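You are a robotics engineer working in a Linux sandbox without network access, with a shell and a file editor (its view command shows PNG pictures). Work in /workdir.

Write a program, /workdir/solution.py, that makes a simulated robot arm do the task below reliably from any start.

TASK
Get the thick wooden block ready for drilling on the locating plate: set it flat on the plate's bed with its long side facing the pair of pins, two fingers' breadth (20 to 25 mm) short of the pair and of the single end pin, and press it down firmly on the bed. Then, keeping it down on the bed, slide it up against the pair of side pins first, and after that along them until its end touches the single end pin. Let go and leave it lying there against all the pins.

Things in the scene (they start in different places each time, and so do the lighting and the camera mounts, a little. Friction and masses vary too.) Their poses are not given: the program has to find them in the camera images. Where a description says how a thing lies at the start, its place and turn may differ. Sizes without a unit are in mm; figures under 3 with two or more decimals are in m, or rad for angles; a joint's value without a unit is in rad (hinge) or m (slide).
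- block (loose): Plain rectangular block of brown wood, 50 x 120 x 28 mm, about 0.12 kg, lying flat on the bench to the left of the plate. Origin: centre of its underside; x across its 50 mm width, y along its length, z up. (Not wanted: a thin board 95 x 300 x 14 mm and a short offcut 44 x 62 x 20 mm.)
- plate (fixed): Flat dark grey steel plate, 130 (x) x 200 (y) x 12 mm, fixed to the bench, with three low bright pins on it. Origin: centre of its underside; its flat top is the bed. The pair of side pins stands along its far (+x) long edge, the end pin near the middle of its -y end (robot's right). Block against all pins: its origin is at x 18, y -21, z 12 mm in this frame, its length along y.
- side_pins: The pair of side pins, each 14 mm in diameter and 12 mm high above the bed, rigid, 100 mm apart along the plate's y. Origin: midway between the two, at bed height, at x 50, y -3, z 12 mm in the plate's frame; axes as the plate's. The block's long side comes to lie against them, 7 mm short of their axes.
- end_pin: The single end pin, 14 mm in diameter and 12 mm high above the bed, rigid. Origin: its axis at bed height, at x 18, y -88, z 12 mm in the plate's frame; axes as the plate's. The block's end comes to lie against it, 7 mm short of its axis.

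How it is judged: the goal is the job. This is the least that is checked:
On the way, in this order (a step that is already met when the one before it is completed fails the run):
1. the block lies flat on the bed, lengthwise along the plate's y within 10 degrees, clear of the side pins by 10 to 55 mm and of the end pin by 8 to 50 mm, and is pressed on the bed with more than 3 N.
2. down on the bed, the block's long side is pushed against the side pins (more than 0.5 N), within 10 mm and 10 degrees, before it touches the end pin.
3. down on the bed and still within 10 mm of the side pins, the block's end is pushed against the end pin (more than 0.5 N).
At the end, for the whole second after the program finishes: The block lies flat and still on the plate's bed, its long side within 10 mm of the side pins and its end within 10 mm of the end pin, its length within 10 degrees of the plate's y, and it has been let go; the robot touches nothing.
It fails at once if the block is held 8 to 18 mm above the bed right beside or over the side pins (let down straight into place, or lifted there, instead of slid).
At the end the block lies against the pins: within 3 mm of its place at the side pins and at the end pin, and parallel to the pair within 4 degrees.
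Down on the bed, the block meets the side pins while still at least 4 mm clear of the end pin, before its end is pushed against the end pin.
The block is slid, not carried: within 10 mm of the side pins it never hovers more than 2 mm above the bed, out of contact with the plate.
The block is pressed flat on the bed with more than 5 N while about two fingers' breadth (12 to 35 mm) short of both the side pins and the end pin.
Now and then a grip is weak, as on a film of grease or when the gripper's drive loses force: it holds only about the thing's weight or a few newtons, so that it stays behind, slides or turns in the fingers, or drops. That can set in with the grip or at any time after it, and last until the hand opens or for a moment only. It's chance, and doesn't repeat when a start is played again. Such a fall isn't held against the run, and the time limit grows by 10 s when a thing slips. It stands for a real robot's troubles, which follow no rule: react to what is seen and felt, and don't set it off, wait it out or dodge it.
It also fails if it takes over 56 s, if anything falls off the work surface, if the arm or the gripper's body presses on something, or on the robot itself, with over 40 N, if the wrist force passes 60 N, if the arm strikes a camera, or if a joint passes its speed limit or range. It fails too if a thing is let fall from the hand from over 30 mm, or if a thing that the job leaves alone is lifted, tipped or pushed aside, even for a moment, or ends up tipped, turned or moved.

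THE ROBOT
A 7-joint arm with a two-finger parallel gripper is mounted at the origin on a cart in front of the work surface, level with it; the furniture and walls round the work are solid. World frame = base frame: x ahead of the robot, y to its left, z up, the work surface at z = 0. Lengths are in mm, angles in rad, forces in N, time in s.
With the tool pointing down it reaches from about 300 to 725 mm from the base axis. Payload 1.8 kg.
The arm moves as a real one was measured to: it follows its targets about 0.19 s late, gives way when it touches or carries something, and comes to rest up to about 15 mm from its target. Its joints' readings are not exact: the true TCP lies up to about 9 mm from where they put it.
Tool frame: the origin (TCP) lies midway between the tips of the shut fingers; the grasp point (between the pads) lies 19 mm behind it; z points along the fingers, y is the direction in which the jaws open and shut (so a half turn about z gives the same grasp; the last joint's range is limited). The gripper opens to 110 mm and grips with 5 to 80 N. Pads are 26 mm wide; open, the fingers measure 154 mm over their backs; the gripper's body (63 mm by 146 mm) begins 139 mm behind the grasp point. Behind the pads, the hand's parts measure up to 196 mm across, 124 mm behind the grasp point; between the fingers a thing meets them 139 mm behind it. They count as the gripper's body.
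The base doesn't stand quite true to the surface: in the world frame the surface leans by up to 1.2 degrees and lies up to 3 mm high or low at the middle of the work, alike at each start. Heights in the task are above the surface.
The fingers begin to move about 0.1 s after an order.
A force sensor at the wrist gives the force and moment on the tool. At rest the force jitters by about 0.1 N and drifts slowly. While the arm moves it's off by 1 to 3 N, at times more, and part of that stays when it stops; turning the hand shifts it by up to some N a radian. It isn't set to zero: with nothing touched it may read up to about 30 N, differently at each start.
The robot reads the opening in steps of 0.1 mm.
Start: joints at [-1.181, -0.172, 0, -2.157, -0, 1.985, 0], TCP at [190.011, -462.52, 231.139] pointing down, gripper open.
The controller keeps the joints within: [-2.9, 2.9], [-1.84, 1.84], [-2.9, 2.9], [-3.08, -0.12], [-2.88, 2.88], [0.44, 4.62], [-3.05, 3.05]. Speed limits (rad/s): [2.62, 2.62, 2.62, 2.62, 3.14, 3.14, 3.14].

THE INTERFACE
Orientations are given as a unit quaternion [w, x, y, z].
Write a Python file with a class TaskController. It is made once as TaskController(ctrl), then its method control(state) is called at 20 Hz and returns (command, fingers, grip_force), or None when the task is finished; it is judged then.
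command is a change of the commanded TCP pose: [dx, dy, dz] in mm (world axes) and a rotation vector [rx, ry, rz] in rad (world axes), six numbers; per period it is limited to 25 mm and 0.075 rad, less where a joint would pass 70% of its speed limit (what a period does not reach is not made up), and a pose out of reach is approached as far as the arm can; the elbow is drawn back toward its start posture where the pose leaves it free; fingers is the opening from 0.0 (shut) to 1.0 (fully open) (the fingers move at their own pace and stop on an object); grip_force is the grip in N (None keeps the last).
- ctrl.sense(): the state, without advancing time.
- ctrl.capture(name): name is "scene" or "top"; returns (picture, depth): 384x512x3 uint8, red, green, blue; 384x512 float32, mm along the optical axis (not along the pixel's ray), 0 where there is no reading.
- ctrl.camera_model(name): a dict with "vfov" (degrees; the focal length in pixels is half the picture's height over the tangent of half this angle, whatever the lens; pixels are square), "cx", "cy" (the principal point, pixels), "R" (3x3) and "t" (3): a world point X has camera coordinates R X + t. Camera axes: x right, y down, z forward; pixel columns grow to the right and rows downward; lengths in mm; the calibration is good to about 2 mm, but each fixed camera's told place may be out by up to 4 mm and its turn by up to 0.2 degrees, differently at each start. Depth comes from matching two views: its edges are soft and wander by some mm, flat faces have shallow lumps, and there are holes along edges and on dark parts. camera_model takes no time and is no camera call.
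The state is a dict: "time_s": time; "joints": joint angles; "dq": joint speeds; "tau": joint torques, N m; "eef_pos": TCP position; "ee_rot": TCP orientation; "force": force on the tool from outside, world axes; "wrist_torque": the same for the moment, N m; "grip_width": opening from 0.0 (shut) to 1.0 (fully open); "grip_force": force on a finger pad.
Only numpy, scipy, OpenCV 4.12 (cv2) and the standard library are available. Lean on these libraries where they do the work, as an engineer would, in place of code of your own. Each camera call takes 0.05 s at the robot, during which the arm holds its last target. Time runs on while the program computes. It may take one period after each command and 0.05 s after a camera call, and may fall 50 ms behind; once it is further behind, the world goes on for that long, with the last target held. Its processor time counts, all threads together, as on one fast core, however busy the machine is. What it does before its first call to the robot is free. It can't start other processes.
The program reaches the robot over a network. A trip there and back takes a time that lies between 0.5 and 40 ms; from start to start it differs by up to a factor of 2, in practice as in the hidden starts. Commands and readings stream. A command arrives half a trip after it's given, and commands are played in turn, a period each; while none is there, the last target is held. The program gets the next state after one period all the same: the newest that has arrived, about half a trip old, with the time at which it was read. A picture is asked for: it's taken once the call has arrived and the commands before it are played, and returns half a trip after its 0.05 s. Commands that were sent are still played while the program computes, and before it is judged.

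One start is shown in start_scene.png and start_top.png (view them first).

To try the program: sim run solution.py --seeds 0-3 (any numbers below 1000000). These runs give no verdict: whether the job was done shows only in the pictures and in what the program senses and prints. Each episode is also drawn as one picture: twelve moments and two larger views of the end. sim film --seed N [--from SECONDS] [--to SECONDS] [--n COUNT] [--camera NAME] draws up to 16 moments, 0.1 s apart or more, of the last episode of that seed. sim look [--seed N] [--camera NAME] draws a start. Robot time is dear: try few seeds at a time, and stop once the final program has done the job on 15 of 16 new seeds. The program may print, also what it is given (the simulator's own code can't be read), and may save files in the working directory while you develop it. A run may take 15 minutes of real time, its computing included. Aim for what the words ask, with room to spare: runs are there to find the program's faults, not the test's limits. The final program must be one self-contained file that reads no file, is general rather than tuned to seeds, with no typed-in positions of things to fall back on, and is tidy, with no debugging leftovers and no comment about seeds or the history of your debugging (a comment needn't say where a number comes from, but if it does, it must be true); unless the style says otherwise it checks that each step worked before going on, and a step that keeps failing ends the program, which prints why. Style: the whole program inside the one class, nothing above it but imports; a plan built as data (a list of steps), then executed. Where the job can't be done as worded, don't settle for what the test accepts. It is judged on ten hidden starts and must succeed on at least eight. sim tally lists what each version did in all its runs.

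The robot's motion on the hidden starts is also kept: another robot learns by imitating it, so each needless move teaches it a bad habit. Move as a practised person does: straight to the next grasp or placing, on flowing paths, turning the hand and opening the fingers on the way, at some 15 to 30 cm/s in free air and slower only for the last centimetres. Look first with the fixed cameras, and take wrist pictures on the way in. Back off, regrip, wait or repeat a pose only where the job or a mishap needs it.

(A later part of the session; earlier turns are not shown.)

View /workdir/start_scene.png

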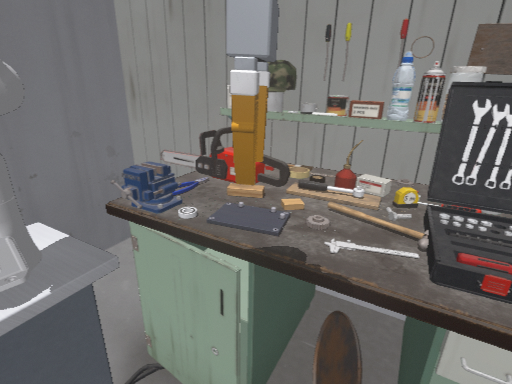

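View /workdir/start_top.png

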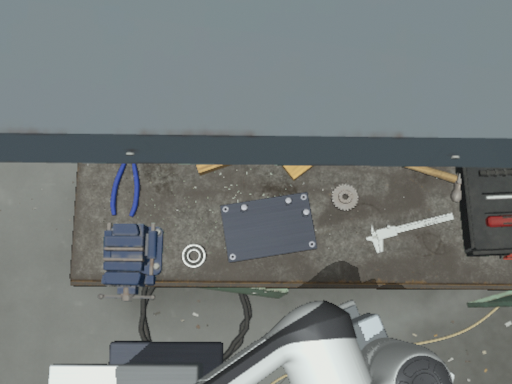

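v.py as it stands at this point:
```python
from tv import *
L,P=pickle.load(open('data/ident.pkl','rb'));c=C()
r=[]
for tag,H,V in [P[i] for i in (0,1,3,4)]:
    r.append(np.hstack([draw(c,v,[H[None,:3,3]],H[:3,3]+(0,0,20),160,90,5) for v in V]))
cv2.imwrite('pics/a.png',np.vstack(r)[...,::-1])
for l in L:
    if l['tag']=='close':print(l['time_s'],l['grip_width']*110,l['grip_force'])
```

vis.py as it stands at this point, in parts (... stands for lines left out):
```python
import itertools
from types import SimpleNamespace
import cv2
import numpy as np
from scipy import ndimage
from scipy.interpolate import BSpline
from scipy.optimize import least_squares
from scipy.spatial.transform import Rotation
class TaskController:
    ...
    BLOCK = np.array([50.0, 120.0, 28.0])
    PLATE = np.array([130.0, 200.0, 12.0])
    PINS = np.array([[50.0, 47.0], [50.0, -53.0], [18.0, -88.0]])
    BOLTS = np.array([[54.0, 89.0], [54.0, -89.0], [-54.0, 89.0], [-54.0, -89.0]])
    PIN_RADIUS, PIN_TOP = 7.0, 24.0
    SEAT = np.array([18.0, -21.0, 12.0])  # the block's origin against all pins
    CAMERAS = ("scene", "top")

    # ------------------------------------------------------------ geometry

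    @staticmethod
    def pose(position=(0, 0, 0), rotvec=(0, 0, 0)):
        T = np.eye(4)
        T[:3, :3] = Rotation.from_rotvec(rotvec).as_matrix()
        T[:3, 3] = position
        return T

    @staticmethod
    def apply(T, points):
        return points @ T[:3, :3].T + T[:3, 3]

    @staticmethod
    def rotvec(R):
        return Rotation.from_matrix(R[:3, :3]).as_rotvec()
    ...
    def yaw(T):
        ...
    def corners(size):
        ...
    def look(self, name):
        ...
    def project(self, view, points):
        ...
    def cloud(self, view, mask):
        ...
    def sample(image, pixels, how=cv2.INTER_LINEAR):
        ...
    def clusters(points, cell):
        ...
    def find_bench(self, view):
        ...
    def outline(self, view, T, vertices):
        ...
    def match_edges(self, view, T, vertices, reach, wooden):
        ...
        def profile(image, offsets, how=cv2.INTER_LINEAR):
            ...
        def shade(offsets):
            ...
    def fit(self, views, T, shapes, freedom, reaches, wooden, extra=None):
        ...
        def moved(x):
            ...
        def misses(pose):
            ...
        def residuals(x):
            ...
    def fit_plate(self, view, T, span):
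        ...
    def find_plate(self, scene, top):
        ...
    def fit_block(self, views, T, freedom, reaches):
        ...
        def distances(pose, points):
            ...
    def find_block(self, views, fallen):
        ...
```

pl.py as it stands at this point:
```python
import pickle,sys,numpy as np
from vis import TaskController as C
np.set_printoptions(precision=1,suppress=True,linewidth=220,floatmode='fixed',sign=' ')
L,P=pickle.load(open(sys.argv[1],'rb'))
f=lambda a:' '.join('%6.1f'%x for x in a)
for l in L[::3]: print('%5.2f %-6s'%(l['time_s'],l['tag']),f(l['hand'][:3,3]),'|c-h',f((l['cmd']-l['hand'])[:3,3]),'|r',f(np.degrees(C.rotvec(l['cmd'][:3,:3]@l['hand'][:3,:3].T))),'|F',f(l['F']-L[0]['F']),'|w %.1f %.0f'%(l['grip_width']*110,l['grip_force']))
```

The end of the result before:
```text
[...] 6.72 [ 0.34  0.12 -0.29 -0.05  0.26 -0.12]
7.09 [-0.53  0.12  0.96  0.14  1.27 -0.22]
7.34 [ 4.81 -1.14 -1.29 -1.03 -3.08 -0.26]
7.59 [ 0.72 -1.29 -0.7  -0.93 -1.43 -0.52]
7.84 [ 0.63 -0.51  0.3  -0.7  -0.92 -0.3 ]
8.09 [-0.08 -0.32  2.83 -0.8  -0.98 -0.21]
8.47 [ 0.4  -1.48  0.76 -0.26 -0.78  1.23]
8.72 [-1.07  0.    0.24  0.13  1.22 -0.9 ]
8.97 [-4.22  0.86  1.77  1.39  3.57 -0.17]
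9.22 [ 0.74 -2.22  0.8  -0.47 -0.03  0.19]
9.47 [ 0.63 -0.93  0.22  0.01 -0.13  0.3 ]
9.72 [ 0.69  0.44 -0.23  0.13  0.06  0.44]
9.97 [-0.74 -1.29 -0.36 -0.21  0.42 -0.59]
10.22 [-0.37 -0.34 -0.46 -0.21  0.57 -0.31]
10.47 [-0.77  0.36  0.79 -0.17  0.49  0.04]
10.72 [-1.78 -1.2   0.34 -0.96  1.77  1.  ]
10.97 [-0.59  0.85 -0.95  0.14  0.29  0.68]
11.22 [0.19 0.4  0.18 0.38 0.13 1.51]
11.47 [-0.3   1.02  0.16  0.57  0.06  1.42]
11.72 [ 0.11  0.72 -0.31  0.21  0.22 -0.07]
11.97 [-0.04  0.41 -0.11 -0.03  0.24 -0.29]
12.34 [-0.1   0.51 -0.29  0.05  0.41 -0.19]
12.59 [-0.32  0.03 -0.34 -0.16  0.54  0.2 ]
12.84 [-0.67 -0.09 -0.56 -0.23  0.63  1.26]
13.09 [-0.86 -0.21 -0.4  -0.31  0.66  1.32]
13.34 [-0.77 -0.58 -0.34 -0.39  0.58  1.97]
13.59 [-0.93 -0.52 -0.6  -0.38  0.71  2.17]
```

```bash
cd /workdir; python3 - <<'E'
import pickle,numpy as np
np.set_printoptions(precision=2,suppress=True)
L=pickle.load(open('data/ident.pkl','rb'))[0];t=np.array([l['time_s'] for l in L]);z=L[np.searchsorted(t,13.3)]
for x in (0,3,6,9,11,12,12.5,13,15.2,18.3,21.5,24):l=L[np.searchsorted(t,x)];print(x,l['F']-z['F'],l['M']-z['M'])
E
cat > main.txt <<'E'

    GAP = 22.5  # from the pins when the block is pressed down
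    STAGE = SEAT + (-GAP, GAP, 0.0)
    CARRY_HEIGHT, HOVER_HEIGHT = 30.0, 16.0  # the block's underside above the bed
    GRIP_POINT = np.array([0.0, 3.0, 11.0])  # the TCP on the block; one finger ends between the pins
    GRIP_FORCE, PRESS_FORCE, KEEP_DOWN_FORCE, PIN_FORCE, WEIGHT = 40.0, 12.0, 6.0, 5.0, 1.2
    STROKE, OPENING = 110.0, 78.0
    PERIOD = 0.05
    MAX_FAILURES = 3

    # The arm as springs (at the flange and in the joints) working against joint friction.
    LINKS = ((0, 333, 0), (0, 0, -1), (0, 316, 1), (82.5, 0, 1),  # a, d, alpha in quarter turns
             (-82.5, 384, -1), (0, 0, 1), (88, 0, 1))
    TOOL_LENGTH = 241.0
    FLANGE_STIFFNESS = np.diag([410.0, 410.0, 410.0, 15.0, 15.0, 15.0])  # N/m, N m/rad
    JOINT_STIFFNESS = np.diag([40.0, 30.0, 50.0, 25.0, 40.0, 25.0, 10.0])  # N m/rad
    JOINT_FRICTION = np.array([0.45, 0.9, 0.5, 0.65, 0.5, 0.65, 0.35])  # N m

    class Mishap(Exception):
        """A step did not work; the text says why."""

    # ---------------------------------------------------------------- plan

    def __init__(self, ctrl):
        cv2.setNumThreads(1)
        self.ctrl = ctrl
        self.state = None
        self.plate = None  # in the world
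        self.plate_seen_by = {}
        self.block = None  # where it was last seen
        self.held = None  # the block in the hand's frame, while gripped
        self.fingers = 1.0
        self.done = set()
        self.commands = self.execute(self.make_plan())

    def control(self, state):
        self.state = state
        return next(self.commands, None)

    def make_plan(self):
        """Each step: its name, its action, what mends a mishap in it and the step to go on from."""
        return [
            ("survey", self.survey, [], "survey"),
            ("grasp", self.grasp, [self.let_go, self.search], "grasp"),
            ("carry", self.carry, [self.let_go, self.search], "grasp"),
            ("set down", self.set_down, [self.let_go, self.search], "grasp"),
            ("press", self.press, [self.let_go, self.search], "grasp"),
            ("slide to side pins", lambda: self.slide(0), [self.regrip], "slide to side pins"),
            ("slide to end pin", lambda: self.slide(1), [self.regrip], "slide to side pins"),
            ("leave", self.leave, [self.regrip], "slide to side pins"),
        ]

    def execute(self, plan):
        names = [step[0] for step in plan]
        failures = dict.fromkeys(names, 0)
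        index, mending = 0, []
        while index < len(plan):
            name, action, remedies, resume = plan[index]
            try:
                for act in mending + [action]:
                    yield from act()
                index, mending = index + 1, []
            except self.Mishap as mishap:
                failures[name] += 1
                print(f"{self.state['time_s']:.1f} s, {name}: {mishap}")
                if failures[name] > self.MAX_FAILURES:
                    print(f"Giving up: '{name}' keeps failing ({mishap}).")
                    if self.plate is not None:
                        yield from self.let_go()
                        yield from self.rise()
                    return
                index, mending = names.index(resume), remedies
        print("The block lies against all three pins.")

    # --------------------------------------------------------------- steps

    def survey(self):
        """Find plate and block with the fixed cameras."""
        self.plate_seen_by = {}
        views = [self.look(name) for name in self.CAMERAS]
        seen = self.find_plate(*views)
        if seen is None:
            raise self.Mishap("the plate is not to be seen")
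        for view in views:
            view.extrinsic = view.extrinsic @ seen[view.name]
        self.block = self.find_block(views, fallen=False)
        if self.block is None:
            raise self.Mishap("the block is not to be seen")
        self.plate_seen_by = seen
        self.plate = seen["top"].copy()
        self.plate[:3, 3] = (seen["top"][:3, 3] + seen["scene"][:3, 3]) / 2
        self.start_servo()
        yield from ()

    def grasp(self):
        """Reach the block and grip it across its width."""
        goal = self.choose_grasp()
        target = goal[:3, 3]
        offset = self.apply(np.linalg.inv(goal), self.hand[:3, 3])
        turn = np.linalg.norm(self.difference(goal, self.hand)[3:])
        astride = abs(offset[0]) < 30 and abs(offset[1]) < 10 and turn < 0.25
        via = [] if astride else [target + (0, 0, 80), target + (0, 0, 35)]
        if via and self.aim[2, 3] < target[2] + 50:
            via.insert(0, np.r_[self.aim[:2, 3], target[2] + 80])
        self.fingers = self.OPENING / self.STROKE
        self.tare()
        yield from self.travel(via, goal, 280, (0.1, 0.8), self.check_free)
        yield from self.settle()
        self.tare()
        self.fingers = 0.0
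        for _ in range(16):
            yield from self.tick(track=())
            if self.grip_is_firm():
                break
        else:
            raise self.Mishap("the fingers did not close firmly on the block")
        self.held = np.linalg.inv(goal) @ self.block
        self.held[2, 3] += self.hand[2, 3] - target[2]

    def carry(self):
        """Bring the block in one arc, round the pins, to just above its place on the bed."""
        if self.lies_on_bed():
            return
        source = self.hand
        goal = self.hand_for(self.STAGE + (0, 0, self.HOVER_HEIGHT))
        height = max(goal[2, 3] - self.HOVER_HEIGHT + self.CARRY_HEIGHT, source[2, 3] + 30) + 4
        via = [np.r_[source[:2, 3], height - 15], np.r_[source[:2, 3], height],
               (0.75 * goal[0, 3] + 0.25 * source[0, 3], (goal[1, 3] + source[1, 3]) / 2, height),
               np.r_[goal[:2, 3], height]]

        def weak_at_source():
            self.check_free()
            self.check_held()
            return not self.grip_is_firm() and np.linalg.norm((self.aim - source)[:2, 3]) < 15

        self.push[2] = self.WEIGHT
        if (yield from self.travel(via, goal, 220, (0.12, 0.85), weak_at_source)):
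            yield from self.travel([], source, 120, (0, 1), self.check_free)
            yield from self.settle()
            raise self.Mishap("the grip is too weak to lift the block")

    def set_down(self):
        """Lower the block, corrected by a picture on the way, until it touches the bed."""
        if self.lies_on_bed():
            return
        yield from self.settle()
        self.tare(airborne=True)
        yield from self.sight_held_block(on_bed=False)
        goal = self.hand_for(self.STAGE)
        while self.wrench[2] < 2.0:
            self.check_held()
            if self.carried[2, 3] < self.SEAT[2] - 5 or self.aim[2, 3] < goal[2, 3] - 30:
                raise self.Mishap("the bed was not felt under the block")
            self.steer(goal, 1.5)
            self.aim[2, 3] -= 25 * self.PERIOD
            yield from self.tick(track=(0, 1, 3, 4, 5))
        self.push[2] -= 2.0
        self.aim[2, 3] = self.hand[2, 3]

    def press(self):
        """Make sure of the two gaps to the pins, then press the block firmly on the bed."""
        yield from self.bear_down(4.0, 1)
        for _ in range(4):
            yield from self.sight_held_block(on_bed=True)
            if max(abs(self.block[:2, 3] - self.STAGE[:2])) < 1.6 and abs(self.yaw(self.block)) < 0.04:
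                break
            goal = self.hand_for(self.STAGE)
            for _ in range(50):
                self.steer(goal, 1.5)
                miss = self.difference(goal, self.hand)
                self.push[:2] = 1.5 * miss[:2] / max(np.linalg.norm(miss[:2]), 1.0)
                yield from self.tick_on_bed({2: -3.0}, track=(0, 1, 5))
                if max(abs(miss[:2])) < 1.0 and abs(miss[5]) < 0.02:
                    break
            self.push[:2] = 0.0
        else:
            raise self.Mishap("the block does not come to lie two fingers short of the pins")
        yield from self.bear_down(self.PRESS_FORCE, 6)

    def slide(self, axis):
        """Slide the block on the bed until it is felt to stop: at the side pins (0) or the end pin (1)."""
        sign = (1, -1)[axis]
        forces = {2: -self.KEEP_DOWN_FORCE, **({0: self.PIN_FORCE} if axis else {})}
        track = () if axis else (1,)
        stop = self.hand[axis, 3] + self.SEAT[axis] - self.carried[axis, 3]
        self.push[axis] = 2.5 * sign
        gaps, drags = [], []
        while True:
            ahead = sign * (stop - self.aim[axis, 3])
            if ahead > 0:
                self.aim[axis, 3] += sign * min(35, 15 + 4 * ahead) * self.PERIOD
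            else:
                self.push[axis] += 0.6 * sign
            if axis:
                self.square_up()
            yield from self.tick_on_bed(forces, track)
            gaps.append(sign * (stop - self.hand[axis, 3]))
            resistance = -sign * self.wrench[axis]
            stalled = len(gaps) > 3 and gaps[-4] - gaps[-1] < 0.6
            if gaps[-1] > 4 and not stalled:
                drags.append(resistance)
            drag = np.median(drags[-6:]) if drags else 4.0
            if stalled and gaps[-1] < 4.5 and resistance > drag + 4.0:
                return
            if gaps[-1] < -7:
                raise self.Mishap("the hand went on without the block meeting the pin")
            if abs(self.push[axis]) > 25:
                raise self.Mishap(f"the block sticks {gaps[-1]:.0f} mm short")

    def leave(self):
        """Let go, lift the hand clear and see that the block lies against the pins."""
        yield from self.let_go()
        yield from self.rise()
        yield from self.search()
        miss = self.block[:3, 3] - self.SEAT
        if max(abs(miss)) > 3.0 or abs(self.yaw(self.block)) > np.radians(3.5):
            raise self.Mishap(f"the block lies {miss.round(1)} mm from its place")

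    # ------------------------------------------------------------ recovery

    def let_go(self):
        """Take the load off the hand and open it."""
        if self.held is not None:
            self.block, self.held = self.carried, None
        self.aim = self.hand
        self.push[:2] = np.clip(self.push[:2], -2.0, 2.0)
        self.push[2] = 1.0
        for period in range(7):
            if period == 2:
                self.fingers = self.OPENING / self.STROKE
            yield from self.tick(track=())
        self.push[:] = 0.0

    def rise(self):
        yield from self.travel([], self.pose((0, 0, 60)) @ self.aim, 200, (0, 1), lambda: False)

    def search(self):
        """Find the loose block again, moving the arm out of the cameras' way only if need be."""
        for shift in (None, (0, 0, 70), (-100, 100, 60)):
            if shift:
                goal = self.pose(shift) @ self.aim
                yield from self.travel([], goal, 250, (0, 1), lambda: self.aim[2, 3] > 250)
                yield from self.settle()
            views = [self.look(name) for name in self.CAMERAS]
            found = self.find_flat_block(views, self.block)
            if found is None:
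                found = self.find_block(views, fallen=True)
            if found is not None:
                self.block = found
                return
        raise self.Mishap("the block is not to be seen")

    def regrip(self):
        """Take a fresh grip on the block where it lies on the bed."""
        if self.fingers == 0.0:
            yield from self.let_go()
        yield from self.search()
        if not self.lies_on_bed():
            raise self.Mishap("the block no longer lies on the bed")
        yield from self.grasp()
        yield from self.bear_down(self.KEEP_DOWN_FORCE, 1)
        yield from self.sight_held_block(on_bed=True)

    # ------------------------------------------------------ hand and block

    @property
    def carried(self):
        """The gripped block's pose, going by the arm."""
        return self.hand @ self.held

    def lies_on_bed(self):
        """Whether the block was last seen flat on the bed, in line with the pins."""
        offset = abs(self.block[:3, 3] - self.STAGE)
        return all(offset < (28, 28, 2)) and abs(self.yaw(self.block)) < 0.2 and self.block[2, 2] > 0.998

    def hand_for(self, position):
        """Hand pose that puts the gripped block flat and square at a position."""
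        return self.pose(position, (0, 0, np.pi * self.reverse)) @ np.linalg.inv(self.held)

    def choose_grasp(self):
        """The grasp, and the way round of the block, with the least turning within the wrist's range."""
        block_yaw = self.yaw(self.block)
        level = self.pose(self.block[:3, 3], (0, 0, block_yaw))
        pitch = np.arcsin(self.block[2, 1]) * np.sign(level[:3, 1] @ self.block[:3, 1])
        self.block = level @ self.pose(rotvec=(pitch, 0, 0))
        hand_yaw = np.arctan2(self.hand[1, 0], self.hand[0, 0])
        places = self.apply(self.plate, np.array([self.hand[:3, 3], self.block[:3, 3], self.STAGE]))
        bearings = np.arctan2(places[:, 1], places[:, 0])
        options = []
        for side, halves, laps in itertools.product((-1, 1), (-1, 0, 1), (-1, 0, 1)):
            first = block_yaw + side * np.pi / 2 - hand_yaw + 2 * np.pi * laps
            second = halves * np.pi - block_yaw
            wrist = self.state["joints"][6] + bearings[1:] - bearings[0] - (first, first + second)
            excess = max(max(abs(wrist)) - 2.7, abs(first) - 3.0, abs(second) - 3.0, 0)
            options.append((100 * excess + abs(first) + 1.5 * abs(second), side, halves != 0))
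        _, side, self.reverse = min(options)
        point = self.GRIP_POINT * (1, -1 if self.reverse else 1, 1)
        return self.block @ self.pose(point, (0, 0, side * np.pi / 2)) @ self.pose(rotvec=(np.pi, 0, 0))

    def sight_held_block(self, on_bed):
        """Correct the block's pose in the hand from a picture."""
        before, guess = self.hand, self.carried
        views = [self.look("scene")]
        if on_bed:
            guess = self.pose((*guess[:2, 3], self.SEAT[2]), (0, 0, np.arctan2(guess[1, 0], guess[0, 0])))
        found, support = self.fit_block(views, guess, (20, 20, 0.05, 0.001, 0.001, 0.02), (5, 3, 1.5, 1.5))
        slipped, more = self.fit_block(views, guess, (5, 30, 10, 0.5, 0.001, 0.02), (8, 5, 3, 1.5))
        if more > 1.25 * support:
            found, support = slipped, more
        yield from self.tick(track=())
        if on_bed and (support < 35 or found[2, 2] < np.cos(0.05)):
            raise self.Mishap("the block is not seen flat on the bed")
        if support >= 35:
            self.block, self.held = found, np.linalg.inv(before) @ found

    def grip_is_firm(self):
        width = self.state["grip_width"] * self.STROKE
        return abs(width - self.BLOCK[0]) < 5 and self.state["grip_force"] > self.GRIP_FORCE / 2

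    def check_held(self):
        if self.state["grip_width"] * self.STROKE < self.BLOCK[0] - 8:
            raise self.Mishap("the block has left the fingers")

    def check_free(self):
        if np.linalg.norm(self.wrench[:3]) > 14:
            raise self.Mishap("the hand met something on its way")

    # -------------------------------------------------------------- motion

    @property
    def hand(self):
        """The TCP's pose according to the joints."""
        turn = Rotation.from_quat(np.roll(self.state["ee_rot"], -1)).as_rotvec()
        return np.linalg.inv(self.plate) @ self.pose(self.state["eef_pos"], turn)

    @property
    def wrench(self):
        """Force and moment on the tool since the last tare."""
        raw = np.array([self.state["force"], self.state["wrist_torque"]]) @ self.plate[:3, :3]
        return raw.ravel() - self.zero

    def tare(self, airborne=False):
        self.zero = np.mean(self.readings[-4:], 0)

    def start_servo(self):
        self.aim = self.hand  # where the hand is meant to be
        self.target = self.hand  # what the robot has been told
        self.aims = [self.hand] * 7
        self.push = np.zeros(3)  # force that the hand is meant to exert
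        self.trim = np.zeros(6)  # integral of the tracking error
        self.rubbing = np.zeros(7)  # the way each joint last turned
        self.zero = np.zeros(6)
        self.readings = [self.wrench]

    def jacobians(self):
        """Jacobians of the TCP and of the flange, in m and rad."""
        T, frames = np.linalg.inv(self.plate), []
        for (a, d, alpha), angle in zip(self.LINKS, self.state["joints"]):
            T = T @ self.pose((a, 0, 0), (alpha * np.pi / 2, 0, 0)) @ self.pose((0, 0, d), (0, 0, angle))
            frames.append(T)
        axes, origins = np.array(frames)[:, :3, 2], np.array(frames)[:, :3, 3]
        points = self.apply(self.hand, np.array([[0, 0, 0], [0, 0, -self.TOOL_LENGTH]]))
        return [np.c_[np.cross(axes, point - origins) / 1000, axes].T for point in points]

    def tick(self, track=range(6)):
        """Send one command: the aim, plus what friction, the push and the tracked axes' errors call for."""
        tcp, flange = self.jacobians()
        to_mm = np.repeat((1000.0, 1.0), 3)
        stride = self.difference(self.aim, self.aims[-1])
        turned = np.linalg.pinv(tcp) @ (stride / to_mm)
        self.rubbing += (np.sign(turned) - self.rubbing) * np.minimum(abs(turned) / 0.002, 0.5)

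        error = np.mean([self.difference(aim, self.hand) for aim in self.aims[:5]], 0)  # the arm is late
        pace = np.linalg.norm(self.difference(self.aim, self.aims[0]) * np.repeat((1, 200), 3))
        track = list(track)
        self.trim[track] += 0.12 / (1 + (pace / 40) ** 2) * error[track]
        self.trim = np.clip(self.trim, *np.outer((-1, 1), np.repeat((12, 0.04), 3)))
        self.aims = self.aims[1:] + [self.aim.copy()]

        stiffness = flange.T @ self.FLANGE_STIFFNESS @ flange + self.JOINT_STIFFNESS
        torque = self.JOINT_FRICTION * self.rubbing + tcp[:3].T @ self.push
        lead = tcp @ np.linalg.solve(stiffness, torque) * to_mm
        command = self.difference(self.shifted(self.aim, lead + self.trim), self.target)
        command /= max(1, np.linalg.norm(command[:3]) / 22, np.linalg.norm(command[3:]) / 0.074)
        self.target = self.shifted(self.target, command)
        yield (command.reshape(2, 3) @ self.plate[:3, :3].T).ravel(), self.fingers, self.GRIP_FORCE
        self.readings.append(self.wrench + self.zero)

    def travel(self, via, goal, speed, turning, stop):
        """Follow a smooth curve to a goal, turning over the given part of it. True if `stop` ended it."""
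        start = self.aim.copy()
        controls = np.array([start[:3, 3], *via, goal[:3, 3]])
        degree = min(2, len(controls) - 1)
        knots = np.pad(np.linspace(0, 1, len(controls) - degree + 1), degree, "edge")
        curve = BSpline(knots, controls, degree)(np.linspace(0, 1, 200))
        arc = np.r_[0, np.cumsum(np.linalg.norm(np.diff(curve, axis=0), axis=1) + 1e-6)]
        turn = self.difference(goal, start)[3:]
        span = turning[1] - turning[0]
        speed = min(speed, 0.95 * span * arc[-1] / max(np.linalg.norm(turn), 1e-6))
        gone = pace = 0.0
        while gone < arc[-1]:
            pace = min(speed, pace + 600 * self.PERIOD, 25 + 3.2 * (arc[-1] - gone))
            gone += pace * self.PERIOD
            share = np.clip((gone / arc[-1] - turning[0]) / span, 0, 1)
            self.aim = self.pose(rotvec=turn * share ** 2 * (3 - 2 * share)) @ start
            self.aim[:3, 3] = [np.interp(gone, arc, coordinate) for coordinate in curve.T]
            yield from self.tick()
            if stop():
                return True
        return False

    def settle(self):
        """Let the lagging arm catch up with its aim."""
        for _ in range(16):
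            before = self.hand
            yield from self.tick()
            miss, moved = (np.linalg.norm((self.hand - T)[:3, 3]) for T in (self.aim, before))
            if miss < 3.0 and moved < 0.8:
                return

    def steer(self, goal, stride):
        """Move the aim one stride toward a goal, keeping its height."""
        change = self.difference(goal, self.aim) * (1, 1, 0, 1, 1, 1)
        limit = np.repeat((stride, 0.02), 3)
        self.aim = self.shifted(self.aim, np.clip(change, -limit, limit))

    def tick_on_bed(self, forces, track=()):
        """One period with the block on the bed, regulating the forces {axis: N} that the hand exerts."""
        for axis, force in forces.items():
            self.push[axis] += np.clip(0.2 * (force + self.wrench[axis]), -1.5, 1.5)
        yield from self.tick(track)
        if not self.grip_is_firm():
            raise self.Mishap("the grip has gone weak")
        if self.carried[2, 3] < self.SEAT[2] - 4.5:
            raise self.Mishap("the fingers slide down the block")

    def bear_down(self, force, periods):
        """Press the block on the bed until the force has been felt for some periods."""
        for _ in range(40):
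            yield from self.tick_on_bed({2: -force})
            periods -= self.wrench[2] > 0.8 * force
            if periods == 0:
                return
        raise self.Mishap("the pressing force was not reached")

    def square_up(self):
        """Turn the hand so that both side pins share the load."""
        lever = (self.hand[:2, 3] - self.PINS[:2].mean(0) + (self.BLOCK[0] / 2, 0)) / 1000
        fx, fy, *_, mz = self.wrench
        moment = mz + lever[0] * fy - lever[1] * fx
        excess = moment - np.clip(moment, -0.08, 0.08)
        self.aim = self.shifted(self.aim, np.r_[np.zeros(5), np.clip(0.012 * excess, -0.003, 0.003)])
E
python3 - <<'E'
t=open('/workdir/vision.txt').read()
t=t.replace('''    @staticmethod
    def yaw(T):''','''    @classmethod
    def difference(cls, A, B):
        """Shift and turn that take pose B to pose A."""
        return np.r_[A[:3, 3] - B[:3, 3], Rotation.from_matrix(A[:3, :3] @ B[:3, :3].T).as_rotvec()]

    @classmethod
    def shifted(cls, T, change):
        """Pose T after a shift, and a turn about its own origin."""
        result = cls.pose(rotvec=change[3:]) @ T
        result[:3, 3] = T[:3, 3] + change[:3]
        return result

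    @staticmethod
    def yaw(T):''').replace('''    @staticmethod
    def rotvec(R):
        return Rotation.from_matrix(R[:3, :3]).as_rotvec()

''','').replace("    @classmethod\n    def difference(cls, ","    @staticmethod\n    def difference(")
t+='''
    def find_flat_block(self, views, near):
        """The block's pose if it lies flat, on the bench or on the bed, close to a given pose."""
        on_bed = all(abs(near[:2, 3]) < self.PLATE[:2] / 2)
        guess = self.pose((*near[:2, 3], self.PLATE[2] * on_bed), (0, 0, self.yaw(near)))
        flat, support = self.fit_block(views, guess, (30, 30, 0.05, 0.001, 0.001, 0.3), (8, 5, 3, 1.5))
        _, tilted = self.fit_block(views, flat, (30, 30, 15, 0.3, 0.3, 0.3), (5, 3, 1.5))
        return flat if support >= max(42, 0.85 * tilted) else None
'''
open('/workdir/vision.txt','w').write(t)
E
cat head.txt main.txt vision.txt | sed 's/self.tare(airborne=True)/self.tare()/; s/def tare(self, airborne=False)/def tare(self)/; /self.done = set()/d' > solution.py
cat > dbg.txt <<'E'


import pickle
Base = TaskController
class TaskController(Base):
    def __init__(s, ctrl):
        s.log=[];s.pics=[];s.tag='';s.key=None;s.marks={}
        np.set_printoptions(precision=1,suppress=True,linewidth=200)
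        super().__init__(ctrl)
    def f(s,T): return np.r_[T[:3,3],np.degrees([T[2,1],T[2,0],s.yaw(T)])]
    def make_plan(s):
        def w(n,a):
            def g():
                s.tag=n.split()[-2 if 'slide' in n else 0]
                yield from a()
                s.marks[s.tag]=s.hand
                print('  %5.2f %-6s'%(s.state['time_s'],s.tag),'blk',s.f(s.carried if s.held is not None else s.block),'hand',s.hand[:3,3],'F',s.wrench[:3],'M*10',10*s.wrench[3:])
                if s.tag=='end':print('  TRAVEL',(s.hand-s.marks['press'])[:2,3])
            return g
        return [(n,w(n,a),r,x) for n,a,r,x in super().make_plan()]
    def look(s,n):
        v=super().look(n)
        s.pics.append((s.tag,s.state['time_s'],None if s.plate is None else s.hand,s.block if s.held is None else s.carried,v));return v
    def sight_held_block(s,on_bed):
        a=s.f(s.carried);yield from super().sight_held_block(on_bed);print('      sight',on_bed,a,'->',s.f(s.block),s.sup[-2:])
    sup=[]
    def fit_block(s,*a):
        r=super().fit_block(*a);s.sup.append(r[1]);return r
    def search(s):
        n=len(s.sup);yield from super().search();print('      search',s.f(s.block),s.sup[n:])
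    def control(s,st):
        r=super().control(st)
        if s.plate is not None:
            s.log.append(dict(st,cmd=s.target.copy(),aim=s.aim.copy(),hand=s.hand,F=s.wrench,push=s.push.copy(),trim=s.trim.copy(),tag=s.tag))
        if r is None:
            k=int(abs(s.ctrl.camera_model('top')['t'][0])*1000);print('KEY',k)
            pickle.dump((s.log,s.pics),open('/workdir/data/r_%d.pkl'%k,'wb'))
        return r
E
cat > go.sh <<'E'
cd /workdir; cat solution.py dbg.txt $2 > dbg.py; sim run dbg.py --seeds $1 > o.txt; grep -v -e KEY -e printed: o.txt | sed 's/(forces smoothed.*limit)//'
python3 - <<'F'
import re,os
for b in re.split(r'(?m)^(?=seed \d+:)',open('o.txt').read()):
    m=re.search(r'seed (\d+):.*?KEY (\d+)',b,re.S)
    if m: os.rename(f'data/r_{m[2]}.pkl',f'data/run{m[1]}.pkl')
F
E
cat > pl.py <<'E'
import pickle,sys,numpy as np
from solution import TaskController as C
L,P=pickle.load(open(f'data/run{sys.argv[1]}.pkl','rb'));a,b,k=map(float,sys.argv[2:5])
f=lambda a:''.join('%6.1f'%x for x in a)
for l in L[::int(k)]:
  if a<=l['time_s']<=b:
    d=C.difference(l['aim'],l['hand']);print('%5.2f %-5s'%(l['time_s'],l['tag']),f(l['hand'][:3,3]),'|e',f(d[:3]),f(np.degrees(d[3:])),'|tr',f(l['trim'][:3]),'|F',f(l['F'][:3]),'%5.2f'%l['F'][5],'|p',f(l['push']),'|%.0f %.0f'%(l['grip_width']*110,l['grip_force']))
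E
bash go.sh 1; python3 pl.py 1 0 20 2
```

```text
0 [-0.75  0.27 -0.22] [ 0.01  0.06 -0.02]
3 [-3.5  -0.21 -0.28] [-0.2   0.05 -0.11]
6 [-3.52 -0.26 -0.11] [-0.2   0.06 -0.11]
9 [-2.35  0.38  0.18] [-0.07  0.05 -0.07]
11 [ 0.29 -0.17 -0.67] [-0.01 -0.06 -0.02]
12 [ 0.37 -0.08 -0.47] [ 0.01 -0.    0.  ]
12.5 [ 0.3   0.1  -0.08] [ 0.    0.   -0.01]
13 [ 0.34 -0.12  0.21] [ 0.01 -0.01 -0.01]
15.2 [-2.5   1.93 11.56] [0.72 0.97 0.01]
18.3 [-17.16   0.94  18.24] [0.55 6.05 0.15]
21.5 [-14.53  16.37  20.74] [5.85 5.28 0.01]
24 [0.14 0.03 0.85] [0.02 0.05 0.02]
seed 1: ran (12.23 s, 0.28 s of it while the program computed)
  peaks : {'wrist_N': 10.4, 'joint_speed': 0.55}
       0.00 survey blk [151.3 127.1  -0.9   0.   -0.  -50.7] hand [-256.   -52.6  237.1] F [ -0.3 -10.8  -4.7] M*10 [ 0.2 -0.1  0.1]
       3.65 grasp  blk [153.2 123.5  -0.9  -0.6   0.5 -50.9] hand [155.5 125.6  10.1] F [ 1.  -0.1  0. ] M*10 [ 0.7 -2.   0. ]
       5.40 carry  blk [-6.7  1.7 40.5 -0.2 -0.2  0.6] hand [-6.7  4.8 51.5] F [ 1.  -1.  -1.4] M*10 [ 0.1  1.4 -1. ]
          sight False [-5.8  1.8 25.6 -0.  -0.2  0.7] -> [-7.5  8.8 25.6 -0.  -0.2 -0.2] [78, 96]
       6.67 set    blk [-5.3  1.6 12.2 -0.1 -0.2 -0.2] hand [-3.6 -2.4 23.3] F [-1.   1.2 10.2] M*10 [4.5 6.5 0.1]
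          sight True [-4.7  1.3 12.3 -0.2 -0.1 -0.2] -> [-3.7  2.  12.  -0.  -0.  -0. ] [80, 93]
       7.53 press  blk [-3.   2.6 11.8  0.1  0.1 -0.3] hand [-2.4 -2.1 23.1] F [-0.8  0.7 12. ] M*10 [2.7 5.7 0.3]
       8.53 side   blk [21.1  2.4 12.   0.3  0.2 -0.1] hand [21.6 -2.3 23.3] F [-6.   0.6  6.2] M*10 [ 1.4 21.6 -2.3]
       9.58 end    blk [ 21.7 -19.5  12.3   0.4   0.2  -1.2] hand [ 22.1 -24.3  23.5] F [-5.5  6.4  6.3] M*10 [20.3 20.5 -0.5]
      TRAVEL [ 24.6 -22.1]
          search [ 19.9 -19.8  12.   -0.   -0.   -0.8] [97, 105]
      10.73 leave  blk [ 19.9 -19.8  12.   -0.   -0.   -0.8] hand [ 25.3 -23.   78.9] F [-0.1 -0.2  2.4] M*10 [-0.1  0.1  0.1]
    The block lies against all three pins.
seed 1 drawn, picture: /workdir/pics/film_22_1.png
1 run
 0.00 grasp -256.0 -52.6 237.1 |e    1.3   0.6  -0.5    0.0   0.0   0.0 |tr    0.0   0.0   0.0 |F    0.0   0.0   0.0  0.00 |p    0.0   0.0   0.0 |110 0
 0.45 grasp -256.0 -52.6 237.1 |e    7.8   3.5  -2.8   -0.0   0.0   0.0 |tr   -0.0  -0.0   0.0 |F   -0.1   0.0   0.2 -0.00 |p    0.0   0.0   0.0 |110 0
 0.55 grasp -255.3 -52.5 237.1 |e   18.8   8.5  -7.0    0.0  -0.0  -0.1 |tr    0.0   0.0  -0.0 |F   -0.5   0.1   0.4 -0.01 |p    0.0   0.0   0.0 |91 0
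 0.65 grasp -251.7 -51.3 236.4 |e   32.1  14.9 -12.4   -0.0  -0.1  -0.1 |tr    0.1   0.1  -0.2 |F   -0.9  -0.1   0.1 -0.01 |p    0.0   0.0   0.0 |80 0
 0.75 grasp -242.9 -48.8 233.6 |e   45.5  22.2 -17.6    0.0  -0.2  -0.3 |tr    0.2   0.3  -0.3 |F   -0.9   0.1  -0.4  0.00 |p    0.0   0.0   0.0 |78 0
 0.85 grasp -228.0 -43.9 228.1 |e   54.9  28.0 -21.0    0.1  -0.3  -2.2 |tr    0.3   0.5  -0.4 |F   -1.5  -0.7   0.3  0.00 |p    0.0   0.0   0.0 |78 0
 0.95 grasp -206.9 -35.9 220.4 |e   58.1  30.8 -22.2    0.1  -0.4  -5.5 |tr    0.3   0.7  -0.4 |F   -0.6  -0.5   0.1  0.00 |p    0.0   0.0   0.0 |78 0
 1.05 grasp -181.8 -24.9 211.6 |e   57.3  30.6 -22.4    0.1  -0.5  -9.1 |tr    0.2   0.8  -0.4 |F   -0.8  -0.5   0.7  0.01 |p    0.0   0.0   0.0 |78 0
 1.15 grasp -156.1 -12.1 203.0 |e   55.8  28.5 -22.8    0.2  -0.5 -12.4 |tr    0.0   0.9  -0.4 |F   -0.8  -0.3  -1.1  0.01 |p    0.0   0.0   0.0 |78 0
 1.25 grasp -131.4   0.5 194.5 |e   55.3  26.6 -23.4    0.3  -0.6 -15.0 |tr   -0.1   0.9  -0.4 |F    0.0   0.2   0.3  0.03 |p    0.0   0.0   0.0 |78 0
 1.35 grasp -107.7  12.0 185.6 |e   55.7  25.8 -23.7    0.4  -0.6 -16.9 |tr   -0.2   0.8  -0.4 |F   -0.3   0.0   0.4  0.03 |p    0.0   0.0   0.0 |78 0
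 1.45 grasp  -84.4  22.8 176.3 |e   56.6  25.7 -23.6    0.5  -0.6 -17.9 |tr   -0.3   0.8  -0.5 |F    0.6   0.4  -0.5  0.05 |p    0.0   0.0   0.0 |78 0
 1.55 grasp  -61.4  33.6 166.5 |e   57.8  25.6 -23.2    0.5  -0.6 -18.1 |tr   -0.4   0.8  -0.5 |F   -0.6   0.1   0.2  0.07 |p    0.0   0.0   0.0 |78 0
 1.65 grasp  -38.6  45.4 156.4 |e   59.0  24.5 -22.6    0.5  -0.5 -17.5 |tr   -0.4   0.8  -0.4 |F   -1.5   1.1  -0.5  0.09 |p    0.0   0.0   0.0 |78 0
 1.75 grasp  -14.9  57.7 147.2 |e   59.3  22.9 -23.1    0.3  -0.3 -16.0 |tr   -0.4   0.7  -0.4 |F   -1.7   0.3  -0.6  0.10 |p    0.0   0.0   0.0 |78 0
 1.85 grasp    9.1  69.6 138.6 |e   59.2  21.5 -24.6    0.2  -0.0 -13.7 |tr   -0.4   0.6  -0.4 |F   -0.9   0.4   1.8  0.11 |p    0.0   0.0   0.0 |78 0
 1.95 grasp   32.5  80.6 130.1 |e   59.6  21.2 -26.3    0.1   0.1 -10.7 |tr   -0.4   0.4  -0.4 |F   -0.6   0.4  -0.5  0.12 |p    0.0   0.0   0.0 |78 0
 2.05 grasp   55.6  91.3 121.0 |e   60.0  20.9 -28.2    0.1   0.2  -6.8 |tr   -0.4   0.3  -0.5 |F   -1.8   0.3   0.3  0.12 |p    0.0   0.0   0.0 |78 0
 2.15 grasp   78.6 101.9 111.4 |e   60.1  20.4 -30.7    0.1   0.2  -3.4 |tr   -0.4   0.1  -0.6 |F   -1.5   1.2  -0.3  0.13 |p    0.0   0.0   0.0 |78 0
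 2.25 grasp  101.5 112.6 101.2 |e   52.1  16.3 -37.8    0.1   0.3  -1.4 |tr   -0.3  -0.1  -0.7 |F   -0.9   0.3  -0.4  0.13 |p    0.0   0.0   0.0 |78 0
 2.35 grasp  124.6 123.6  90.2 |e   29.1   5.4 -44.8    0.0   0.3  -0.6 |tr   -0.2  -0.4  -0.9 |F   -1.4   0.5   0.8  0.14 |p    0.0   0.0   0.0 |78 0
 2.45 grasp  144.9 133.2  76.3 |e    8.7  -4.2 -43.6   -0.1   0.5  -0.2 |tr   -0.1  -0.9  -1.2 |F    0.0   0.6   1.3  0.11 |p    0.0   0.0   0.0 |78 0
 2.55 grasp  154.5 138.0  57.4 |e   -0.9  -9.0 -33.6   -0.2   0.6  -0.0 |tr   -0.3  -1.7  -1.4 |F   -0.2   1.5  -0.3  0.13 |p    0.0   0.0   0.0 |78 0
 2.65 grasp  154.7 137.6  38.1 |e   -1.0  -8.7 -20.6   -0.4   0.4   0.2 |tr   -0.4  -2.8  -1.4 |F   -1.2   0.9  -0.3  0.13 |p    0.0   0.0   0.0 |78 0
 2.75 grasp  152.1 134.3  23.0 |e    1.6  -5.3 -10.0   -0.6   0.1   0.5 |tr   -0.3  -3.8  -0.6 |F   -1.8  -0.2  -0.4  0.15 |p    0.0   0.0   0.0 |78 0
 2.85 grasp  149.7 131.1  13.3 |e    4.0  -2.1  -3.2   -0.6  -0.0   0.7 |tr    0.4  -4.4   0.8 |F   -1.8  -0.3  -0.6  0.15 |p    0.0   0.0   0.0 |78 0
 2.95 grasp  148.6 129.3   8.2 |e    5.0  -0.3   1.9   -0.5  -0.1   0.8 |tr    1.4  -4.5   2.4 |F   -2.5  -0.1  -0.6  0.14 |p    0.0   0.0   0.0 |78 0
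 3.05 grasp  149.0 128.6   6.7 |e    4.6   0.3   3.4   -0.3  -0.2   0.8 |tr    2.6  -4.5   3.8 |F   -2.0  -0.0  -0.5  0.14 |p    0.0   0.0   0.0 |78 0
 3.15 grasp  150.7 128.4   7.5 |e    3.0   0.6   2.6   -0.1  -0.2   0.6 |tr    3.4  -4.3   4.6 |F   -1.8   0.4   0.1  0.14 |p    0.0   0.0   0.0 |78 0
 3.25 grasp  153.1 128.0   8.8 |e    0.5   1.0   1.3    0.1  -0.1   0.4 |tr    3.7  -4.1   5.0 |F   -1.5   0.5  -0.3  0.15 |p    0.0   0.0   0.0 |78 0
 3.35 grasp  155.0 127.6   9.8 |e   -1.4   1.4   0.3    0.3  -0.0   0.3 |tr    3.4  -3.8   5.1 |F   -2.2  -0.0   0.0  0.13 |p    0.0   0.0   0.0 |78 0
 3.45 grasp  155.8 127.0  10.3 |e   -2.2   1.9  -0.2    0.5  -0.0   0.2 |tr    3.4  -3.8   5.1 |F   -0.0   0.4   0.2  0.00 |p    0.0   0.0   0.0 |78 0
 3.55 grasp  155.7 126.5  10.2 |e   -2.1   2.5  -0.1    0.6  -0.1   0.2 |tr    3.4  -3.8   5.1 |F    0.3   0.4  -0.2 -0.00 |p    0.0   0.0   0.0 |73 0
 3.65 carry  155.5 125.6  10.1 |e   -1.8   3.2   1.5    0.8  -0.1   0.2 |tr    3.2  -3.4   5.1 |F    1.0  -0.1   0.0  0.00 |p    0.0   0.0   1.2 |48 40
 3.75 carry  155.6 125.1  10.2 |e   -1.4   3.0   8.9    0.9  -0.2   0.2 |tr    2.7  -2.5   5.1 |F    0.1   0.5   0.6  0.00 |p    0.0   0.0   1.2 |48 40
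 3.85 carry  156.7 125.0  10.9 |e   -1.8   1.8  21.5    0.9  -0.1  -0.0 |tr    2.2  -1.8   5.1 |F    0.2   0.5  -2.3 -0.00 |p    0.0   0.0   1.2 |48 40
 3.95 carry  157.6 125.5  14.3 |e   -2.9  -0.3  36.8    0.4  -0.0   0.1 |tr    1.8  -1.3   5.3 |F   -0.5   0.1  -3.4  0.01 |p    0.0   0.0   1.2 |48 40
 4.05 carry  157.9 125.2  23.2 |e  -20.4  -8.7  32.3   -0.1  -0.1   3.1 |tr    1.4  -1.1   5.6 |F    0.1   0.5  -2.9 -0.00 |p    0.0   0.0   1.2 |48 40
 4.15 carry  158.7 122.9  38.0 |e  -39.0 -15.4  18.7   -0.2  -0.1   8.0 |tr    1.1  -0.9   5.9 |F    1.5   0.1  -1.0 -0.01 |p    0.0   0.0   1.2 |48 40
 4.25 carry  157.4 116.3  52.6 |e  -55.5 -17.8   4.5    0.1   0.8  12.8 |tr    0.5  -0.8   5.9 |F    2.1  -0.2  -0.5 -0.04 |p    0.0   0.0   1.2 |48 40
 4.35 carry  145.4 107.5  60.8 |e  -61.3 -18.1  -3.8    0.2   1.1  16.5 |tr   -0.0  -0.6   5.8 |F    2.1   0.1   0.3 -0.03 |p    0.0   0.0   1.2 |48 40
 4.45 carry  124.7  97.7  62.8 |e  -57.9 -18.2  -5.8    0.1   0.8  18.7 |tr   -0.4  -0.5   5.6 |F    0.6  -0.1  -0.3 -0.03 |p    0.0   0.0   1.2 |48 40
 4.55 carry  101.0  88.0  61.7 |e  -50.9 -19.6  -4.7   -0.1   0.1  19.1 |tr   -0.6  -0.3   5.5 |F    1.8  -0.4  -0.7 -0.05 |p    0.0   0.0   1.2 |48 40
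 4.65 carry   79.1  78.4  60.2 |e  -44.6 -22.4  -3.2   -0.3  -0.3  17.6 |tr   -0.8  -0.2   5.4 |F    1.3  -1.3  -1.3 -0.06 |p    0.0   0.0   1.2 |48 40
 4.75 carry   60.1  68.4  59.3 |e  -39.5 -26.7  -2.3   -0.4  -0.4  14.0 |tr   -0.8  -0.0   5.3 |F    1.4  -0.1  -1.2 -0.06 |p    0.0   0.0   1.2 |48 40
 4.85 carry   42.8  57.3  59.2 |e  -32.5 -30.5  -2.5   -0.4  -0.4   8.6 |tr   -0.8   0.2   5.2 |F    1.7  -0.0  -1.5 -0.07 |p    0.0   0.0   1.2 |48 40
 4.95 carry   26.7  44.6  59.6 |e  -23.4 -28.2  -5.1   -0.4  -0.5   3.9 |tr   -0.8   0.4   5.1 |F   -0.1  -0.2  -1.8 -0.08 |p    0.0   0.0   1.2 |48 40
 5.05 carry   12.8  30.9  60.0 |e  -14.0 -21.3  -9.3   -0.3  -0.5   1.4 |tr   -0.6   0.8   4.8 |F    0.3  -0.8  -1.5 -0.09 |p    0.0   0.0   1.2 |48 40
 5.15 carry    1.9  19.8  60.0 |e   -5.4 -13.8 -13.9   -0.2  -0.5   0.3 |tr    0.0   1.1   4.3 |F    0.7  -1.0  -0.8 -0.09 |p    0.0   0.0   1.2 |48 40
 5.25 carry   -4.3  11.0  58.4 |e   -0.1  -6.3 -16.4    0.0  -0.4  -0.2 |tr    1.0   1.5   3.3 |F    0.8  -0.6  -1.7 -0.10 |p    0.0   0.0   1.2 |48 40
 5.35 carry   -6.5   5.9  54.3 |e    2.0  -1.4 -15.3    0.2  -0.3  -0.5 |tr    1.9   1.9   2.1 |F    1.0  -1.4  -1.1 -0.11 |p    0.0   0.0   1.2 |48 40
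 5.45 set     -6.4   4.4  48.6 |e    1.9   0.1  -9.5    0.2  -0.2  -0.7 |tr    2.6   2.2   1.1 |F    1.5  -0.6  -1.5 -0.11 |p    0.0   0.0   1.2 |48 40
 5.55 set     -6.0   4.2  42.8 |e    1.5   0.3  -3.7    0.2  -0.2  -0.7 |tr    3.0   2.4   0.4 |F    1.9  -0.5  -1.6 -0.12 |p    0.0   0.0   1.2 |48 40
 5.65 set     -5.9   4.5  38.6 |e    1.4   0.0   0.4    0.1  -0.2  -0.7 |tr    3.3   2.4   0.5 |F    1.6  -0.3  -2.2 -0.10 |p    0.0   0.0   1.2 |48 40
 5.75 set     -5.8   4.8  36.6 |e    1.3  -0.3   2.4    0.0  -0.2  -0.7 |tr    3.5   2.4   0.7 |F    0.2   0.1   0.2 -0.01 |p    0.0   0.0   1.2 |48 40
 5.92 set     -5.3   5.0  36.3 |e    2.4  -3.5   0.2    0.0  -0.2   0.1 |tr    3.7   2.3   0.7 |F   -0.1  -0.3   0.6  0.01 |p    0.0   0.0   1.2 |48 40
 6.02 set     -4.9   5.0  36.4 |e    2.0  -6.5  -2.4    0.0  -0.2   0.1 |tr    3.9   2.2   0.7 |F   -0.3   0.2   0.4  0.00 |p    0.0   0.0   1.2 |48 40
 6.12 set     -3.7   4.1  36.6 |e    0.8  -6.6  -5.1    0.1  -0.1  -0.1 |tr    4.0   1.9   0.7 |F    0.1   0.4   0.6 -0.01 |p    0.0   0.0   1.2 |48 40
 6.22 set     -2.7   1.5  36.1 |e   -0.1  -4.0  -7.1    0.2  -0.1  -0.1 |tr    3.9   1.6   0.7 |F    0.1   0.3   1.1  0.01 |p    0.0   0.0   1.2 |48 40
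 6.32 set     -2.6  -1.3  34.1 |e   -0.3  -1.2  -7.6    0.2  -0.0   0.1 |tr    3.9   1.4   0.7 |F   -0.1  -0.3   0.5  0.01 |p    0.0   0.0   1.2 |48 40
 6.42 set     -3.3  -2.5  30.8 |e    0.5  -0.1  -6.8    0.2  -0.1   0.2 |tr    3.9   1.4   0.7 |F    0.0  -0.1   0.8  0.00 |p    0.0   0.0   1.2 |48 40
 6.52 set     -3.8  -2.6  27.4 |e    1.0   0.1  -5.9    0.2  -0.1   0.3 |tr    4.1   1.4   0.7 |F   -0.1  -0.4   0.6  0.01 |p    0.0   0.0   1.2 |48 40
 6.62 set     -3.8  -2.4  24.4 |e    1.0  -0.1  -5.3    0.1  -0.2   0.3 |tr    4.3   1.4   0.7 |F   -0.0  -0.1   0.4  0.01 |p    0.0   0.0   1.2 |48 40
 6.72 press   -3.3  -2.6  23.4 |e    0.4   0.1  -0.1    0.2  -0.1   0.2 |tr    4.3   1.4   0.7 |F   -0.3  -0.1   2.9 -0.02 |p    0.0   0.0   0.2 |48 40
 6.88 press   -2.6  -2.5  23.4 |e   -0.3  -0.0  -0.1    0.1  -0.0   0.4 |tr    4.3   1.4   0.7 |F    0.0   0.0   1.8 -0.00 |p    0.0   0.0  -1.3 |48 40
 6.98 press   -2.4  -2.4  23.5 |e   -0.5  -0.2  -0.2    0.1   0.0   0.4 |tr    4.3   1.4   0.7 |F   -0.0  -0.3   1.7  0.01 |p    0.0   0.0  -4.3 |48 40
 7.08 press   -2.4  -2.3  23.3 |e   -0.5  -0.3  -0.1    0.1   0.0   0.5 |tr    4.3   1.4   0.7 |F   -0.0  -0.2   5.1  0.04 |p    0.0   0.0  -7.2 |48 40
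 7.18 press   -2.4  -2.2  23.3 |e   -0.5  -0.3   0.0    0.1   0.0   0.5 |tr    4.3   1.4   0.7 |F   -0.5   0.0   7.1  0.02 |p    0.0   0.0  -9.4 |48 40
 7.28 press   -2.4  -2.2  23.2 |e   -0.5  -0.3   0.1    0.1   0.0   0.5 |tr    4.3   1.4   0.7 |F   -0.4   0.4   9.9  0.02 |p    0.0   0.0 -10.5 |48 40
 7.38 press   -2.4  -2.2  23.1 |e   -0.5  -0.4   0.2    0.1   0.0   0.5 |tr    4.3   1.4   0.7 |F   -0.7   0.7  11.7  0.02 |p    0.0   0.0 -10.8 |48 40
 7.48 press   -2.4  -2.1  23.1 |e   -0.4  -0.4   0.2    0.1  -0.0   0.5 |tr    4.3   1.4   0.7 |F   -0.8   0.8  12.2  0.03 |p    0.0   0.0 -10.7 |48 40
 7.58 side    -2.4  -2.1  23.1 |e    3.0  -0.4   0.2    0.1  -0.0   0.5 |tr    4.3   1.3   0.7 |F   -0.9   0.6  12.4  0.04 |p    2.5   0.0  -8.2 |48 40
 7.68 side    -2.1  -2.1  23.2 |e    6.2  -0.4   0.1    0.1  -0.0   0.5 |tr    4.3   1.2   0.7 |F   -2.4  -0.6  10.0  0.00 |p    2.5   0.0  -6.1 |48 40
 7.78 side     1.0  -2.2  23.3 |e    6.7  -0.4   0.0    0.1   0.1   0.3 |tr    4.3   1.1   0.7 |F   -2.1  -0.6   7.9  0.00 |p    2.5   0.0  -5.1 |48 40
 7.88 side     6.6  -2.3  23.3 |e    4.5  -0.2  -0.1    0.2   0.3   0.0 |tr    4.3   1.0   0.7 |F   -1.2  -0.1   6.4  0.00 |p    2.5   0.0  -4.8 |48 40
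 7.98 side    12.3  -2.2  23.4 |e    2.3  -0.3  -0.1    0.3   0.4  -0.2 |tr    4.3   1.0   0.7 |F   -1.1  -0.2   6.6  0.01 |p    2.5   0.0  -4.5 |48 40
 8.08 side    17.2  -2.2  23.4 |e    0.2  -0.4  -0.1    0.3   0.5  -0.2 |tr    4.3   0.9   0.7 |F   -1.1   0.0   6.3 -0.00 |p    2.5   0.0  -4.4 |48 40
 8.18 side    20.9  -2.1  23.4 |e   -1.7  -0.4  -0.1    0.2   0.4  -0.2 |tr    4.3   0.8   0.7 |F   -4.6  -1.4   8.8 -0.23 |p    2.5   0.0  -3.9 |48 40
 8.28 side    21.0  -2.1  23.3 |e   -1.8  -0.4  -0.0    0.0   0.2  -0.0 |tr    4.3   0.7   0.7 |F   -3.3   0.4   6.7 -0.11 |p    3.7   0.0  -3.6 |48 40
 8.38 side    21.2  -2.2  23.3 |e   -2.0  -0.3  -0.0   -0.1   0.1   0.1 |tr    4.3   0.6   0.7 |F   -4.2   0.4   6.4 -0.16 |p    4.9   0.0  -3.5 |48 40
 8.48 side    21.4  -2.3  23.3 |e   -2.3  -0.2  -0.0   -0.1   0.1   0.3 |tr    4.3   0.6   0.7 |F   -5.3   0.6   6.0 -0.20 |p    6.1   0.0  -3.5 |48 40
 8.58 end     21.7  -2.3  23.3 |e   -2.5  -3.7  -0.0   -0.1   0.1   0.2 |tr    4.3   0.6   0.7 |F   -6.4   0.7   6.0 -0.25 |p    5.6  -2.5  -3.5 |48 40
 8.68 end     21.7  -2.8  23.4 |e   -2.6  -6.7  -0.1   -0.0   0.1  -0.0 |tr    4.3   0.6   0.7 |F   -5.8   2.5   4.5 -0.28 |p    5.1  -2.5  -3.8 |48 40
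 8.78 end     21.8  -5.6  23.4 |e   -2.7  -7.4  -0.1    0.1   0.1  -0.0 |tr    4.3   0.6   0.7 |F   -4.7   2.3   4.7 -0.11 |p    5.3  -2.5  -4.5 |48 40
 8.88 end     21.8  -9.8  23.4 |e   -2.7  -6.8  -0.1    0.2   0.2   0.3 |tr    4.3   0.6   0.7 |F   -5.3   1.8   6.0  0.28 |p    5.2  -2.5  -4.6 |48 40
 8.98 end     21.8 -13.2  23.4 |e   -2.7  -6.9  -0.1    0.2   0.1   0.3 |tr    4.3   0.6   0.7 |F   -5.3   2.3   6.2  0.08 |p    5.1  -2.5  -4.5 |48 40
 9.08 end     21.8 -16.4  23.4 |e   -2.6  -7.0  -0.2    0.2   0.1   0.2 |tr    4.3   0.6   0.7 |F   -5.0   1.9   6.2 -0.09 |p    5.1  -2.5  -4.5 |48 40
 9.18 end     21.8 -19.7  23.5 |e   -2.7  -5.9  -0.2    0.2   0.1   0.1 |tr    4.3   0.6   0.7 |F   -4.8   2.2   6.3 -0.16 |p    5.1  -2.5  -4.3 |48 40
 9.28 end     21.9 -23.0  23.5 |e   -2.7  -3.3  -0.2    0.2   0.2   0.0 |tr    4.3   0.6   0.7 |F   -4.8   2.4   6.2 -0.14 |p    5.1  -3.1  -4.2 |48 40
 9.38 end     22.0 -24.1  23.5 |e   -2.9  -2.3  -0.2   -0.1   0.1   0.2 |tr    4.3   0.6   0.7 |F   -5.8   4.0   6.7 -0.08 |p    5.0  -4.3  -3.6 |48 40
 9.48 end     22.1 -24.2  23.5 |e   -2.9  -2.1  -0.2   -0.2   0.1   0.1 |tr    4.3   0.6   0.7 |F   -5.5   5.4   6.5 -0.06 |p    4.8  -5.5  -3.3 |48 40
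 9.58 leave   22.1 -24.3  23.5 |e    0.0   0.0   0.0    0.0   0.0   0.0 |tr    4.3   0.6   0.7 |F   -5.5   6.4   6.3 -0.05 |p    2.0  -2.0   1.0 |48 40
 9.68 leave   22.1 -24.3  23.6 |e    0.0   0.0  -0.0   -0.0   0.0   0.1 |tr    4.3   0.6   0.7 |F   -4.9   6.6   5.7 -0.02 |p    2.0  -2.0   1.0 |48 40
 9.78 leave   22.1 -24.1  23.9 |e   -0.0  -0.2  -0.4   -0.1   0.0   0.2 |tr    4.3   0.6   0.7 |F   -3.9   1.9   1.5 -0.07 |p    2.0  -2.0   1.0 |48 40
 9.88 leave   24.1 -25.1  24.9 |e   -1.9   0.9  -1.4   -0.1   0.2   0.3 |tr    4.3   0.6   0.7 |F   -0.7   0.6   1.5  0.02 |p    2.0  -2.0   1.0 |67 0
 9.98 leave   28.1 -28.3  27.6 |e   -6.0   4.0   0.5    0.2   0.6   0.4 |tr    3.1   1.3  -0.1 |F    0.3   0.0   1.9  0.00 |p    0.0   0.0   0.0 |77 0
10.08 leave   30.0 -29.9  29.0 |e   -7.9   5.6   9.6    0.3   0.8   0.4 |tr    1.5   2.5  -1.3 |F    0.6  -0.3   3.1  0.00 |p    0.0   0.0   0.0 |78 0
10.18 leave   28.6 -28.1  28.5 |e   -6.5   3.8  24.8    0.0   0.5   0.4 |tr    0.3   3.3  -1.8 |F    0.4   0.1   2.2  0.02 |p    0.0   0.0   0.0 |78 0
10.28 leave   26.9 -25.8  30.1 |e   -4.8   1.6  34.4   -0.3   0.3   0.4 |tr   -0.4   3.5  -1.5 |F    0.4  -0.6   0.8  0.00 |p    0.0   0.0   0.0 |78 0
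10.38 leave   25.6 -23.9  37.5 |e   -3.5  -0.4  34.9   -0.6   0.0   0.4 |tr   -0.8   3.5  -0.6 |F    0.2  -0.3   1.0  0.01 |p    0.0   0.0   0.0 |78 0
10.48 leave   25.5 -23.2  50.0 |e   -3.3  -1.1  28.0   -0.6   0.0   0.3 |tr   -1.3   3.4   0.6 |F    0.6  -0.5   1.8  0.02 |p    0.0   0.0   0.0 |78 0
10.58 leave   25.7 -23.1  63.5 |e   -3.6  -1.1  18.4   -0.5   0.1   0.3 |tr   -1.9   3.2   1.6 |F    0.4   0.0   2.1  0.01 |p    0.0   0.0   0.0 |78 0
10.68 leave   25.6 -23.1  74.7 |e   -3.5  -1.2   8.9   -0.3   0.3   0.3 |tr   -2.6   3.0   1.9 |F   -0.3  -0.6   2.7  0.00 |p    0.0   0.0   0.0 |78 0
```

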